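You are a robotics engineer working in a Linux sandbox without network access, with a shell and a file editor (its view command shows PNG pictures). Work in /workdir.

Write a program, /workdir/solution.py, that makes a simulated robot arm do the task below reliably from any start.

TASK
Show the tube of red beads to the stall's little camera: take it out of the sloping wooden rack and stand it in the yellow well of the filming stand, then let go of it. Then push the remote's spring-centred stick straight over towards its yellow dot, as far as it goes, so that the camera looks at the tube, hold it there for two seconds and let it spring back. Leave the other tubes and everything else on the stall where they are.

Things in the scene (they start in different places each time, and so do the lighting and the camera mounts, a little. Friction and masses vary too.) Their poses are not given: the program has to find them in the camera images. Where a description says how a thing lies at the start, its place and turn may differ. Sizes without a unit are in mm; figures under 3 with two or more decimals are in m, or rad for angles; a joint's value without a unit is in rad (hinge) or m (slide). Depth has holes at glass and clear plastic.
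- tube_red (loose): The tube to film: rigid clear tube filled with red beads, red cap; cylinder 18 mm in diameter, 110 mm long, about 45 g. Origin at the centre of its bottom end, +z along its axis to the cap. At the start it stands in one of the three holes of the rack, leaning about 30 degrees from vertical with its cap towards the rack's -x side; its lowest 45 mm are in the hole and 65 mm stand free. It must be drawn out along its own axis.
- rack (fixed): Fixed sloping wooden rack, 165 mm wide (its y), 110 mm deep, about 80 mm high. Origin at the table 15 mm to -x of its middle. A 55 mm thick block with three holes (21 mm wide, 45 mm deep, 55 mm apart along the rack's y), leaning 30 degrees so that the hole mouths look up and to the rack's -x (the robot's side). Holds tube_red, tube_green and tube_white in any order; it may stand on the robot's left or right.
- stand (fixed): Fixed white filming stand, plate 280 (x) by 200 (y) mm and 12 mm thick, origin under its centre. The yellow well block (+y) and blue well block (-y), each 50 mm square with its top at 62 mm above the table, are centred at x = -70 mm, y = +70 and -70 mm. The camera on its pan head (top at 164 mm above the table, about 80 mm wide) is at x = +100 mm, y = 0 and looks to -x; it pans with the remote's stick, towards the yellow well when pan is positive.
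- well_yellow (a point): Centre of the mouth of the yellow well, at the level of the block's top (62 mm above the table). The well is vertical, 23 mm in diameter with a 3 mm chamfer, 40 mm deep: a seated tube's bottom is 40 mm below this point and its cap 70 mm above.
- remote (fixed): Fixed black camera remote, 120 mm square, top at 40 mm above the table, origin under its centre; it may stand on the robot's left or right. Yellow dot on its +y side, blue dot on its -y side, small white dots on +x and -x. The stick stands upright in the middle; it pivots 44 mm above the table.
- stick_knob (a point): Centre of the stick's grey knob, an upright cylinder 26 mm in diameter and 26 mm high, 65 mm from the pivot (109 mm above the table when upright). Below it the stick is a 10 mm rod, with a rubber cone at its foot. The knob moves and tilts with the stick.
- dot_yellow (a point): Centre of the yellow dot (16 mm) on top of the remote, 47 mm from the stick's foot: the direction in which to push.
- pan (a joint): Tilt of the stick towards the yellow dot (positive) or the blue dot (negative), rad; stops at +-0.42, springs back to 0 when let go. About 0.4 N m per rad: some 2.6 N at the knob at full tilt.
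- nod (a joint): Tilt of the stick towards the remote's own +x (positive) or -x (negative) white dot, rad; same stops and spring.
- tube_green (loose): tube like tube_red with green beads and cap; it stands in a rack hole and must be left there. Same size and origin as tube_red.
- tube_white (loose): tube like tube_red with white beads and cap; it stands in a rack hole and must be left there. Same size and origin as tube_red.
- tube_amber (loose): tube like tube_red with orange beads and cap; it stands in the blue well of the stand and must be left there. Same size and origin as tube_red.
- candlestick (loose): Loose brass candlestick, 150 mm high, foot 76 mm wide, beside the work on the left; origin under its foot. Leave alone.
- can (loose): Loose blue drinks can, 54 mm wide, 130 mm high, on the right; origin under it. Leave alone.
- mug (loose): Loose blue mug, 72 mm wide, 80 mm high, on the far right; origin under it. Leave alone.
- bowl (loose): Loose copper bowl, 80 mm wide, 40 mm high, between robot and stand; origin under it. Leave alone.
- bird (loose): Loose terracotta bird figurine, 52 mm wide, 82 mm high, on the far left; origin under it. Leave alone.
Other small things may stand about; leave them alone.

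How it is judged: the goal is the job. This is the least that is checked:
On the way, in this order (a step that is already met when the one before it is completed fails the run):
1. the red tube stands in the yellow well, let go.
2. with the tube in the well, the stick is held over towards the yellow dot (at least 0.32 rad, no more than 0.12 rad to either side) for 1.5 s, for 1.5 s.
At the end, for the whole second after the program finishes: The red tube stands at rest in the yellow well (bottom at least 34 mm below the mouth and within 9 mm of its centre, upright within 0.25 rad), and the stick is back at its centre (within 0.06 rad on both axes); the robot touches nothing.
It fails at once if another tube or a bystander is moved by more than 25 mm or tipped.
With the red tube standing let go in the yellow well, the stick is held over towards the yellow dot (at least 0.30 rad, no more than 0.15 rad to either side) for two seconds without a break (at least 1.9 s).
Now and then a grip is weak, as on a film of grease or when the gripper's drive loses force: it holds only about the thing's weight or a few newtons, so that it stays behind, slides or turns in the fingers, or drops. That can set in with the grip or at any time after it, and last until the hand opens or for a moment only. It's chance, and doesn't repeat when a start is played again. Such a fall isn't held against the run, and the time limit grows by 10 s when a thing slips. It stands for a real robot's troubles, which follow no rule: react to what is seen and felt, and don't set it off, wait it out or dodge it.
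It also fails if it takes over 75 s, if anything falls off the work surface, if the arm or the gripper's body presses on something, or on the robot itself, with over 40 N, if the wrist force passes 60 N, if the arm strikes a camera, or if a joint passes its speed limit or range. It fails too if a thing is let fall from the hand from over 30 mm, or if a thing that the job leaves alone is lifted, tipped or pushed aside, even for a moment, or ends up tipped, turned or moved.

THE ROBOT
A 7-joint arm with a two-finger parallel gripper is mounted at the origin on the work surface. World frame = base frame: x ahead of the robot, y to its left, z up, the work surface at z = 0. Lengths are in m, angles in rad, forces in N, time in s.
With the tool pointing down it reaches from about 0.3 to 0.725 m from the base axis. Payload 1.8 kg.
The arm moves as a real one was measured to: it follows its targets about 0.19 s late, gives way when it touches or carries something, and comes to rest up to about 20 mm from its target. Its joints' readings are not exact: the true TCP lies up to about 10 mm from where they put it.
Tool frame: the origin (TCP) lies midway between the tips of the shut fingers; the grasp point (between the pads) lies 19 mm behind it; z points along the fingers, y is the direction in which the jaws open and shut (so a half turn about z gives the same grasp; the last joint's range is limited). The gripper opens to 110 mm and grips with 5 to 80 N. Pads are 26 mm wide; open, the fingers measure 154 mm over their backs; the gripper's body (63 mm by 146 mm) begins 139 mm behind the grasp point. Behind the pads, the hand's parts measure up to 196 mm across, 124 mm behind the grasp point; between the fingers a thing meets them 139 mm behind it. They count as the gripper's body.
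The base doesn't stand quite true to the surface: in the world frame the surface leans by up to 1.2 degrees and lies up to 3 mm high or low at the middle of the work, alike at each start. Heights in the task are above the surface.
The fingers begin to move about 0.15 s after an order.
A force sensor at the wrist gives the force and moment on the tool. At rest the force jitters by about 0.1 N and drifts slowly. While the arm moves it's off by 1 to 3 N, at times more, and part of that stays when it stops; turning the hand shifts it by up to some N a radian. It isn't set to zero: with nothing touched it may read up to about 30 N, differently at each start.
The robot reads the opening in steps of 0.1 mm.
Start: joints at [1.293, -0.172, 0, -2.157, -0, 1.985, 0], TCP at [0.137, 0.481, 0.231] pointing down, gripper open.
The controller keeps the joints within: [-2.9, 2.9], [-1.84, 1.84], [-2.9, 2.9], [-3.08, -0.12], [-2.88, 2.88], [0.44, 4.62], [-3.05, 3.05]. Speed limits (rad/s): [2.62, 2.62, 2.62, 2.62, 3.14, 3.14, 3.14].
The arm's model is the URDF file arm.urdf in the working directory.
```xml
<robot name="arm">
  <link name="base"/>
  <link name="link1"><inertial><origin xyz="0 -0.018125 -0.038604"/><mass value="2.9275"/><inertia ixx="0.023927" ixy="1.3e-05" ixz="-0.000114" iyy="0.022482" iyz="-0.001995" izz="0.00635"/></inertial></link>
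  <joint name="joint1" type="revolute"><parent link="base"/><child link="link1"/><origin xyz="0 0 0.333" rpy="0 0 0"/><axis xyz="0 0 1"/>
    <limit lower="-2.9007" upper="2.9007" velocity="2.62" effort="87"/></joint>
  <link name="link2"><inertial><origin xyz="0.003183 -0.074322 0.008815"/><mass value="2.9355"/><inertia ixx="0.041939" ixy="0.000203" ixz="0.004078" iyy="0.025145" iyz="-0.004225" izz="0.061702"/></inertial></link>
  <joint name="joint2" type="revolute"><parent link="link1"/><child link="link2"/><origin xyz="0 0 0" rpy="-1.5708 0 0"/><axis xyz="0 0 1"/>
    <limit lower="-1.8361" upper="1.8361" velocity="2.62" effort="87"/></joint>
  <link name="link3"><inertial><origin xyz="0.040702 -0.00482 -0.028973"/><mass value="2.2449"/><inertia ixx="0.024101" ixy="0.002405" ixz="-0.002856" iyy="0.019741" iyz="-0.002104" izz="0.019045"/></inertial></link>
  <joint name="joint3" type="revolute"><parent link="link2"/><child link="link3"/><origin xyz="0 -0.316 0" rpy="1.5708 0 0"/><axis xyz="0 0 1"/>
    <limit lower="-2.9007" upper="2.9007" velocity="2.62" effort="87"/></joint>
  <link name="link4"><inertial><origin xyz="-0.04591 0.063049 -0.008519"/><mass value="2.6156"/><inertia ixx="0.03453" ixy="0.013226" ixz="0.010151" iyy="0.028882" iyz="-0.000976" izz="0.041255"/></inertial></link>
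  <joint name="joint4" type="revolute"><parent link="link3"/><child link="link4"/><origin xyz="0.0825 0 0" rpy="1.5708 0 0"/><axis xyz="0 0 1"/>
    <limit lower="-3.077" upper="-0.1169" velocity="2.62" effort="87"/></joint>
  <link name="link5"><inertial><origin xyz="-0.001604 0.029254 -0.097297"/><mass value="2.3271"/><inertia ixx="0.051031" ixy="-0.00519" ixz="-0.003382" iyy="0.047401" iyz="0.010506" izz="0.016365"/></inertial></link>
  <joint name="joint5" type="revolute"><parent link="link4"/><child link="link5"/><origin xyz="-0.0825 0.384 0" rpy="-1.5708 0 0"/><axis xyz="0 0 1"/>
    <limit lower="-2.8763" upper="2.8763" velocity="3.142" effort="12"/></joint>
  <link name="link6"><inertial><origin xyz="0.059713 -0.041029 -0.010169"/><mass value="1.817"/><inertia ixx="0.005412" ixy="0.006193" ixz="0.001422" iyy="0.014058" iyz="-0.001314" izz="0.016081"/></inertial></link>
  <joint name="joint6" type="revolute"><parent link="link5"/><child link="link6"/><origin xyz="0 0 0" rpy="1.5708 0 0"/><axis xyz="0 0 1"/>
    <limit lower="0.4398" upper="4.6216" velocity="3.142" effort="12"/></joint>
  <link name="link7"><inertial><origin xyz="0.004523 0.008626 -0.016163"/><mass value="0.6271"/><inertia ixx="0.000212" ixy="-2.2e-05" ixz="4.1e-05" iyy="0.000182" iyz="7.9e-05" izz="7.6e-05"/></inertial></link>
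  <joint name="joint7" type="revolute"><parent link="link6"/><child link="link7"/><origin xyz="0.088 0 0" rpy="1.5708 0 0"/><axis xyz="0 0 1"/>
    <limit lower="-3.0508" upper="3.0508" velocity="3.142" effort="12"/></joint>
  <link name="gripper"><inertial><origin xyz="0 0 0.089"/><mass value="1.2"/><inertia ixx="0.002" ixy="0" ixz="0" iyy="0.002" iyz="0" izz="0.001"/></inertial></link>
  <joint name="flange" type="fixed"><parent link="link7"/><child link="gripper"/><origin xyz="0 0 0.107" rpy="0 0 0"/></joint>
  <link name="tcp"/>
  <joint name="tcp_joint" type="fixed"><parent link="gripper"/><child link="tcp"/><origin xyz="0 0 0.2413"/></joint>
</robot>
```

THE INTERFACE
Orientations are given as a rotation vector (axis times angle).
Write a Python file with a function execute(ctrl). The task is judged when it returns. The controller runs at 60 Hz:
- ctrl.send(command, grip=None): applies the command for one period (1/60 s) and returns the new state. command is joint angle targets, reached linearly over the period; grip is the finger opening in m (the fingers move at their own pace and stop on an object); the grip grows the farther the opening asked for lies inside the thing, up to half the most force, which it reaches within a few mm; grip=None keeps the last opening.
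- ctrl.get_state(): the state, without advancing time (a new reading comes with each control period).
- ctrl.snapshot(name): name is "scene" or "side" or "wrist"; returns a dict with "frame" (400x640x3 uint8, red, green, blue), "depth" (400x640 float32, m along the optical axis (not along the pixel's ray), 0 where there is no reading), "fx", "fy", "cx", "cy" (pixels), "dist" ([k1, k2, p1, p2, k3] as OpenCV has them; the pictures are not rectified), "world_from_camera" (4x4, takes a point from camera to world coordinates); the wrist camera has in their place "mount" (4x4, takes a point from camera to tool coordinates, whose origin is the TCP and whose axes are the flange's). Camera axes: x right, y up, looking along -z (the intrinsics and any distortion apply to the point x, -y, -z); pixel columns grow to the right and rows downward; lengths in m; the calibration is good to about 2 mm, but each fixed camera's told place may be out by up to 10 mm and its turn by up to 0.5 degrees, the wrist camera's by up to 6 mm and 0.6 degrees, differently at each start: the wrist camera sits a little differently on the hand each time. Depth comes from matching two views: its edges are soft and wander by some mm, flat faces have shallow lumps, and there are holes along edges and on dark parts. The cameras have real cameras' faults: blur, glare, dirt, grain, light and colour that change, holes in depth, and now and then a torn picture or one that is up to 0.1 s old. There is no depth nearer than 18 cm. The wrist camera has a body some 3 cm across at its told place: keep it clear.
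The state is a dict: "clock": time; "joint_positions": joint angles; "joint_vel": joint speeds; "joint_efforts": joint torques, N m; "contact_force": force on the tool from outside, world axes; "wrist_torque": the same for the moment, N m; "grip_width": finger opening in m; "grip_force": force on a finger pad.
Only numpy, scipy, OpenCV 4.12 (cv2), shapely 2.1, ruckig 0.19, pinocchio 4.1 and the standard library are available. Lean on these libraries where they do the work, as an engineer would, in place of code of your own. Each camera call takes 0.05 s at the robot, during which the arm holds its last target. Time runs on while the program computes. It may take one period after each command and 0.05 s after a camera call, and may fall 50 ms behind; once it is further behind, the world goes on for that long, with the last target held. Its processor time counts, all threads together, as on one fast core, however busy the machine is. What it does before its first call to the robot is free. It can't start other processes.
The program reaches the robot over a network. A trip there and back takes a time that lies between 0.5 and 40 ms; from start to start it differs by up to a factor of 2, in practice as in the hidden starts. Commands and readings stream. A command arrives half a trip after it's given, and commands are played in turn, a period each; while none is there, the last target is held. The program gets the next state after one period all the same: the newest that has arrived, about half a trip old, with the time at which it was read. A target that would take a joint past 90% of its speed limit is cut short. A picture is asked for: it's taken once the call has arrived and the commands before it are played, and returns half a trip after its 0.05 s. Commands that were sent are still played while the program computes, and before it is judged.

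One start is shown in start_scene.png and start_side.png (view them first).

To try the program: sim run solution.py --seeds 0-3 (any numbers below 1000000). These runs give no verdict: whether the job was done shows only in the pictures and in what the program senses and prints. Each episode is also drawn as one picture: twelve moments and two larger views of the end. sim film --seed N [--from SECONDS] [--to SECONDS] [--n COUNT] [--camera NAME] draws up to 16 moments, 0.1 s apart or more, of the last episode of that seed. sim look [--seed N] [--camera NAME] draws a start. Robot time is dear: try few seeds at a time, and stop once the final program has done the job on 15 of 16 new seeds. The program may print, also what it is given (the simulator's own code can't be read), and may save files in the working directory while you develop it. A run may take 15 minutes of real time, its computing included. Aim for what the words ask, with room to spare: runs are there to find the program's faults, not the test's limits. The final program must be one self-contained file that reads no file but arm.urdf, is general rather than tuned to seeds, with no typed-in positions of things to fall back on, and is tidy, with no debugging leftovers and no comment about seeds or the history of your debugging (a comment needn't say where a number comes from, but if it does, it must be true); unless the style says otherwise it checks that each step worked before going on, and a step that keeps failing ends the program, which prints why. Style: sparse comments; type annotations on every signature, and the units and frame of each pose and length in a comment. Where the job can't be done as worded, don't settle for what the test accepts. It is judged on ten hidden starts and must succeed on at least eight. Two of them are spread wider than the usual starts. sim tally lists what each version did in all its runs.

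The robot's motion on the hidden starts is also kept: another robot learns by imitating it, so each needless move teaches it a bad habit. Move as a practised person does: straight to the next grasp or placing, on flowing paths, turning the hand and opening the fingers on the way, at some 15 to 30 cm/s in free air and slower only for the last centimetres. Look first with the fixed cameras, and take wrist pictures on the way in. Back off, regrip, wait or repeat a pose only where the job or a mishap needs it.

View /workdir/start_scene.png

View /workdir/start_side.png

```bash
cd /workdir; ls -la; sim --help; sim run --help; sim look --help; sim film --help; nproc; python3 -V
```

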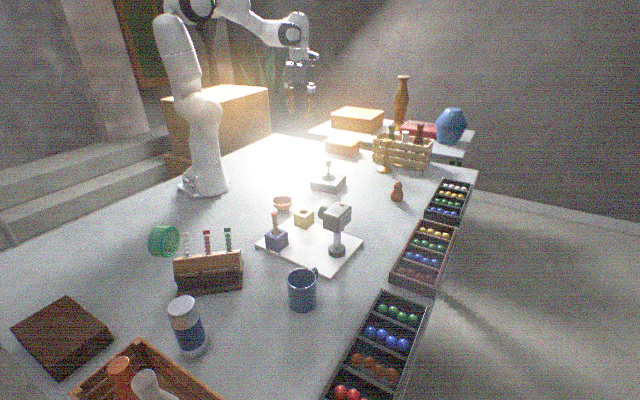

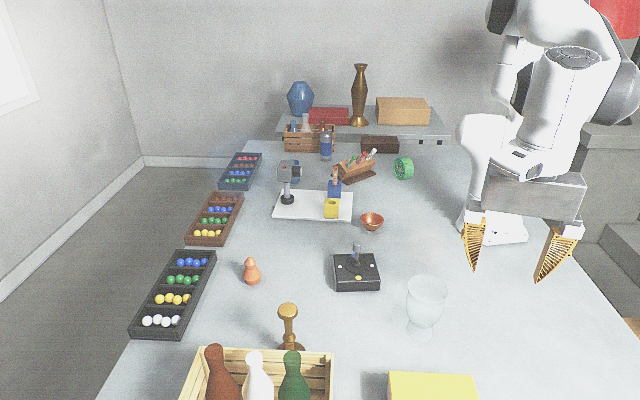

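```text
total 1088
drwxr-xr-x  3 agent agent   4096 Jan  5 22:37 .
drwxr-xr-x 23 root  root    4096 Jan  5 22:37 ..
-rw-r--r--  1 agent agent   3548 Jan  1  1970 arm.urdf
drwxr-xr-x  2 agent agent   4096 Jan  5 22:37 pics
-rw-r--r--  1 agent agent 614417 Jan  1  1970 start_scene.png
-rw-r--r--  1 agent agent 477531 Jan  1  1970 start_side.png
usage: sim [-h] {run,look,film,tally} ...

positional arguments:
  {run,look,film,tally}

options:
  -h, --help            show this help message and exit
usage: sim run [-h] [--seeds SEEDS] [--film] program

positional arguments:
  program

options:
  -h, --help     show this help message and exit
  --seeds SEEDS
  --film
usage: sim look [-h] [--seed SEED] [--camera CAMERA]

options:
  -h, --help       show this help message and exit
  --seed SEED
  --camera CAMERA
usage: sim film [-h] [--seed SEED] [--from START] [--to STOP] [--n N]
                [--camera CAMERA]

options:
  -h, --help       show this help message and exit
  --seed SEED
  --from START
  --to STOP
  --n N
  --camera CAMERA
4
Python 3.13.15
```

```bash
cd /workdir; ls pics; sim tally; for s in 1 2; do sim look --seed $s; done; sim look --seed 1 --camera wrist; ls pics; python3 -c "import cv2,pinocchio,ruckig,scipy;print('ok')"; python3 -c "import matplotlib"
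```

```text
no runs yet
picture: /workdir/pics/look_1.png
picture: /workdir/pics/look_2.png
picture: /workdir/pics/look_3.png
look_1.png
look_2.png
look_3.png
ok
Traceback (most recent call last):
  File "<string>", line 1, in <module>
    import matplotlib
ModuleNotFoundError: No module named 'matplotlib'
```

View /workdir/pics/look_1.png

View /workdir/pics/look_2.png

View /workdir/pics/look_3.png

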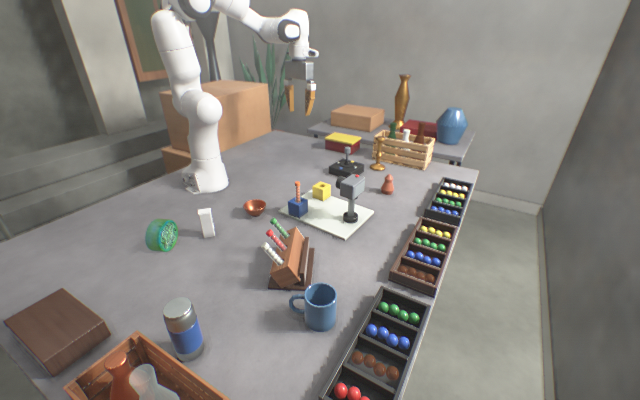

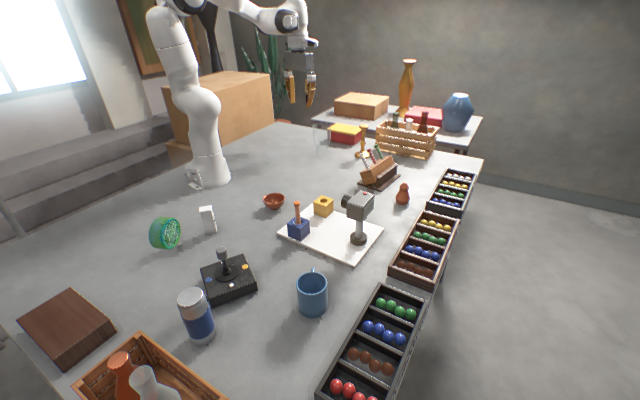

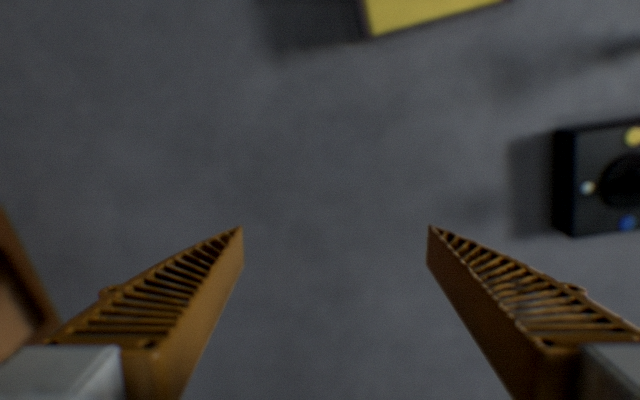

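```bash
cd /workdir; mkdir -p dev data; cat > dev/cap.py <<'E'
import pickle, time, numpy as np
def execute(ctrl):
    d={'state':ctrl.get_state()}
    for n in ('scene','side','wrist'):
        d[n]=[ctrl.snapshot(n) for _ in range(2)]
    d['state2']=ctrl.get_state()
    fn='data/cap_%d.pkl'%(int(abs(d['scene'][0]['world_from_camera'][0][3])*1e7))
    pickle.dump(d,open(fn,'wb')); print(fn)
E
time sim run dev/cap.py --seeds 0-9; ls data pics
```

```text
seed 0: ran (1.71 s)
  peaks (forces smoothed over 0.04 s; joint_speed as a share of its limit): {'wrist_N': 0.05, 'joint_speed': 0.0}
  printed:
    data/cap_9811285.pkl
seed 1: ran (1.66 s)
  peaks (forces smoothed over 0.04 s; joint_speed as a share of its limit): {'wrist_N': 0.05, 'joint_speed': 0.0}
  printed:
    data/cap_9849917.pkl
seed 2: ran (1.67 s)
  peaks (forces smoothed over 0.04 s; joint_speed as a share of its limit): {'wrist_N': 0.05, 'joint_speed': 0.0}
  printed:
    data/cap_9988699.pkl
seed 3: ran (1.69 s)
  peaks (forces smoothed over 0.04 s; joint_speed as a share of its limit): {'wrist_N': 0.05, 'joint_speed': 0.0}
  printed:
    data/cap_9994183.pkl
seed 4: ran (1.68 s)
  peaks (forces smoothed over 0.04 s; joint_speed as a share of its limit): {'wrist_N': 0.05, 'joint_speed': 0.0}
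  printed:
    data/cap_9966126.pkl
seed 5: ran (1.69 s)
  peaks (forces smoothed over 0.04 s; joint_speed as a share of its limit): {'wrist_N': 0.05, 'joint_speed': 0.0}
  printed:
    data/cap_9891208.pkl
seed 6: ran (1.68 s)
  peaks (forces smoothed over 0.04 s; joint_speed as a share of its limit): {'wrist_N': 0.05, 'joint_speed': 0.0}
  printed:
    data/cap_9836068.pkl
seed 7: ran (1.67 s)
  peaks (forces smoothed over 0.04 s; joint_speed as a share of its limit): {'wrist_N': 0.05, 'joint_speed': 0.0}
  printed:
    data/cap_9736585.pkl
seed 8: ran (1.67 s)
  peaks (forces smoothed over 0.04 s; joint_speed as a share of its limit): {'wrist_N': 0.05, 'joint_speed': 0.0}
  printed:
    data/cap_10160767.pkl
seed 9: ran (1.71 s)
  peaks (forces smoothed over 0.04 s; joint_speed as a share of its limit): {'wrist_N': 0.05, 'joint_speed': 0.0}
  printed:
    data/cap_9857717.pkl
10 run
data:
cap_10160767.pkl
cap_9736585.pkl
cap_9811285.pkl
cap_9836068.pkl
cap_9849917.pkl
cap_9857717.pkl
cap_9891208.pkl
cap_9966126.pkl
cap_9988699.pkl
cap_9994183.pkl

pics:
look_1.png
look_2.png
look_3.png

real	0m21.559s
user	0m0.016s
sys	0m0.025s
```

```bash
cd /workdir/data; i=0; for n in 9811285 9849917 9988699 9994183 9966126 9891208 9836068 9736585 10160767 9857717; do mv cap_$n.pkl cap$i.pkl; i=$((i+1)); done; cd ..
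cat > dev/u.py <<'E'
import pickle, numpy as np, cv2
np.set_printoptions(precision=4,suppress=True,linewidth=160)
def load(f): return pickle.load(open(f,'rb'))
def cloud(s,T=None):
    K=np.array([[s['fx'],0,s['cx']],[0,s['fy'],s['cy']],[0,0,1]])
    u,v=np.meshgrid(np.arange(640),np.arange(400))
    n=cv2.undistortPoints(np.stack([u,v],-1).reshape(-1,1,2).astype(np.float64),K,np.array(s['dist'])).reshape(400,640,2)
    d=s['depth']; P=np.stack([n[...,0]*d,-n[...,1]*d,-d],-1)
    T=np.array(s['world_from_camera']) if T is None else T
    return P@T[:3,:3].T+T[:3,3]
E
cat > dev/a.py <<'E'
from u import *
d=load('data/cap0.pkl'); print(d['state'],d['state2'])
for i in (0,1,2):
  d=load(f'data/cap{i}.pkl')
  for n in ('scene','side','wrist'):
    print(n,{k:(np.array(v)) for k,v in d[n][0].items() if k not in('frame','depth')})
for n in ('scene','side'):
    ims=[load(f'data/cap{i}.pkl')[n][0]['frame'][...,::-1] for i in range(1,10)]
    cv2.imwrite(f'pics/m_{n}.png',np.vstack([np.hstack(ims[i:i+3]) for i in (0,3,6)]))
rows=[]
for i in (0,2):
  d=load(f'data/cap{i}.pkl'); r=[]
  for n in ('scene','side'):
    s=d[n][0];P=cloud(s); c=cv2.applyColorMap(np.clip((P[...,2]+.03)/.2*255,0,255).astype(np.uint8),cv2.COLORMAP_TURBO); c[s['depth']==0]=0; r.append(cv2.resize(c,None,fx=1.5,fy=1.5,interpolation=0))
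  rows.append(np.hstack(r))
cv2.imwrite('pics/h.png',np.vstack(rows))
E
python3 dev/a.py
```

View /workdir/pics/m_scene.png

View /workdir/pics/m_side.png

View /workdir/pics/h.png

```text
{'clock': 0.0, 'joint_positions': array([ 1.293 , -0.1676,  0.    , -2.1571, -0.    ,  1.9853,  0.    ]), 'joint_vel': array([-0.0014, -0.0007, -0.0007,  0.0002,  0.0011,  0.0023,  0.0005]), 'joint_efforts': array([ -0.5238, -28.1476,  -0.708 ,  25.4394,   0.7102,   2.7032,   0.0418]), 'contact_force': array([ 2.5454,  4.7622, -7.9683]), 'wrist_torque': array([ 0.1227, -0.1605, -0.0603]), 'grip_force': 0.0, 'grip_width': 0.11055000000000001} {'clock': 0.4, 'joint_positions': array([ 1.293 , -0.1676, -0.    , -2.157 , -0.    ,  1.9853, -0.    ]), 'joint_vel': array([-0.0012, -0.0006,  0.0006,  0.0003, -0.0008,  0.0007,  0.0007]), 'joint_efforts': array([ -0.4883, -28.1616,  -0.7551,  25.4455,   0.7045,   2.6928,   0.0137]), 'contact_force': array([ 2.5216,  4.7256, -7.8695]), 'wrist_torque': array([ 0.1233, -0.1618, -0.0424]), 'grip_force': 0.0, 'grip_width': 0.11055000000000001}
scene {'fx': array(306.4), 'fy': array(306.4), 'cx': array(319.5), 'cy': array(199.5), 'dist': array([0., 0., 0., 0., 0.]), 'world_from_camera': array([[ 0.8559, -0.2617,  0.4461,  0.9811],
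       [ 0.5172,  0.4435, -0.732 , -0.747 ],
       [-0.0063,  0.8572,  0.5149,  0.6102],
       [ 0.    ,  0.    ,  0.    ,  1.    ]])}
side {'fx': array(381.4611), 'fy': array(381.4611), 'cx': array(319.5), 'cy': array(199.5), 'dist': array([-0.,  0.,  0.,  0.,  0.]), 'world_from_camera': array([[-0.9954,  0.075 , -0.0588,  0.4694],
       [-0.0888, -0.5058,  0.8581,  1.0629],
       [ 0.0346,  0.8594,  0.5101,  0.7268],
       [ 0.    ,  0.    ,  0.    ,  1.    ]])}
wrist {'fx': array(389.89), 'fy': array(389.47), 'cx': array(322.25), 'cy': array(198.93), 'dist': array([-0.055 ,  0.063 , -0.001 ,  0.0001, -0.0207]), 'mount': array([[-0.0008,  0.9698,  0.244 ,  0.0799],
       [ 1.    ,  0.0006,  0.0012, -0.0107],
       [ 0.001 ,  0.244 , -0.9698, -0.2215],
       [ 0.    ,  0.    ,  0.    ,  1.    ]])}
scene {'fx': array(306.4), 'fy': array(306.4), 'cx': array(319.5), 'cy': array(199.5), 'dist': array([0., 0., 0., 0., 0.]), 'world_from_camera': array([[ 0.8599, -0.2465,  0.4469,  0.985 ],
       [ 0.5104,  0.4117, -0.755 , -0.7668],
       [ 0.0021,  0.8774,  0.4798,  0.5677],
       [ 0.    ,  0.    ,  0.    ,  1.    ]])}
side {'fx': array(381.4611), 'fy': array(381.4611), 'cx': array(319.5), 'cy': array(199.5), 'dist': array([-0.,  0.,  0.,  0.,  0.]), 'world_from_camera': array([[-0.9981,  0.0293, -0.0546,  0.4693],
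       [-0.0618, -0.5137,  0.8557,  1.0766],
       [-0.003 ,  0.8575,  0.5145,  0.7418],
       [ 0.    ,  0.    ,  0.    ,  1.    ]])}
wrist {'fx': array(389.89), 'fy': array(389.47), 'cx': array(322.25), 'cy': array(198.93), 'dist': array([-0.055 ,  0.063 , -0.001 ,  0.0001, -0.0207]), 'mount': array([[-0.0008,  0.9698,  0.244 ,  0.0799],
       [ 1.    ,  0.0006,  0.0012, -0.0107],
       [ 0.001 ,  0.244 , -0.9698, -0.2215],
       [ 0.    ,  0.    ,  0.    ,  1.    ]])}
scene {'fx': array(306.4), 'fy': array(306.4), 'cx': array(319.5), 'cy': array(199.5), 'dist': array([0., 0., 0., 0., 0.]), 'world_from_camera': array([[ 0.852 , -0.249 ,  0.4605,  0.9989],
       [ 0.5228,  0.4503, -0.7238, -0.7374],
       [-0.0271,  0.8575,  0.5138,  0.5918],
       [ 0.    ,  0.    ,  0.    ,  1.    ]])}
side {'fx': array(381.4611), 'fy': array(381.4611), 'cx': array(319.5), 'cy': array(199.5), 'dist': array([-0.,  0.,  0.,  0.,  0.]), 'world_from_camera': array([[-0.9953,  0.0629, -0.0735,  0.467 ],
       [-0.0956, -0.5196,  0.849 ,  1.0828],
       [ 0.0152,  0.8521,  0.5232,  0.7644],
       [ 0.    ,  0.    ,  0.    ,  1.    ]])}
wrist {'fx': array(389.89), 'fy': array(389.47), 'cx': array(322.25), 'cy': array(198.93), 'dist': array([-0.055 ,  0.063 , -0.001 ,  0.0001, -0.0207]), 'mount': array([[-0.0008,  0.9698,  0.244 ,  0.0799],
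       [ 1.    ,  0.0006,  0.0012, -0.0106],
       [ 0.001 ,  0.244 , -0.9698, -0.2215],
       [ 0.    ,  0.    ,  0.    ,  1.    ]])}
```

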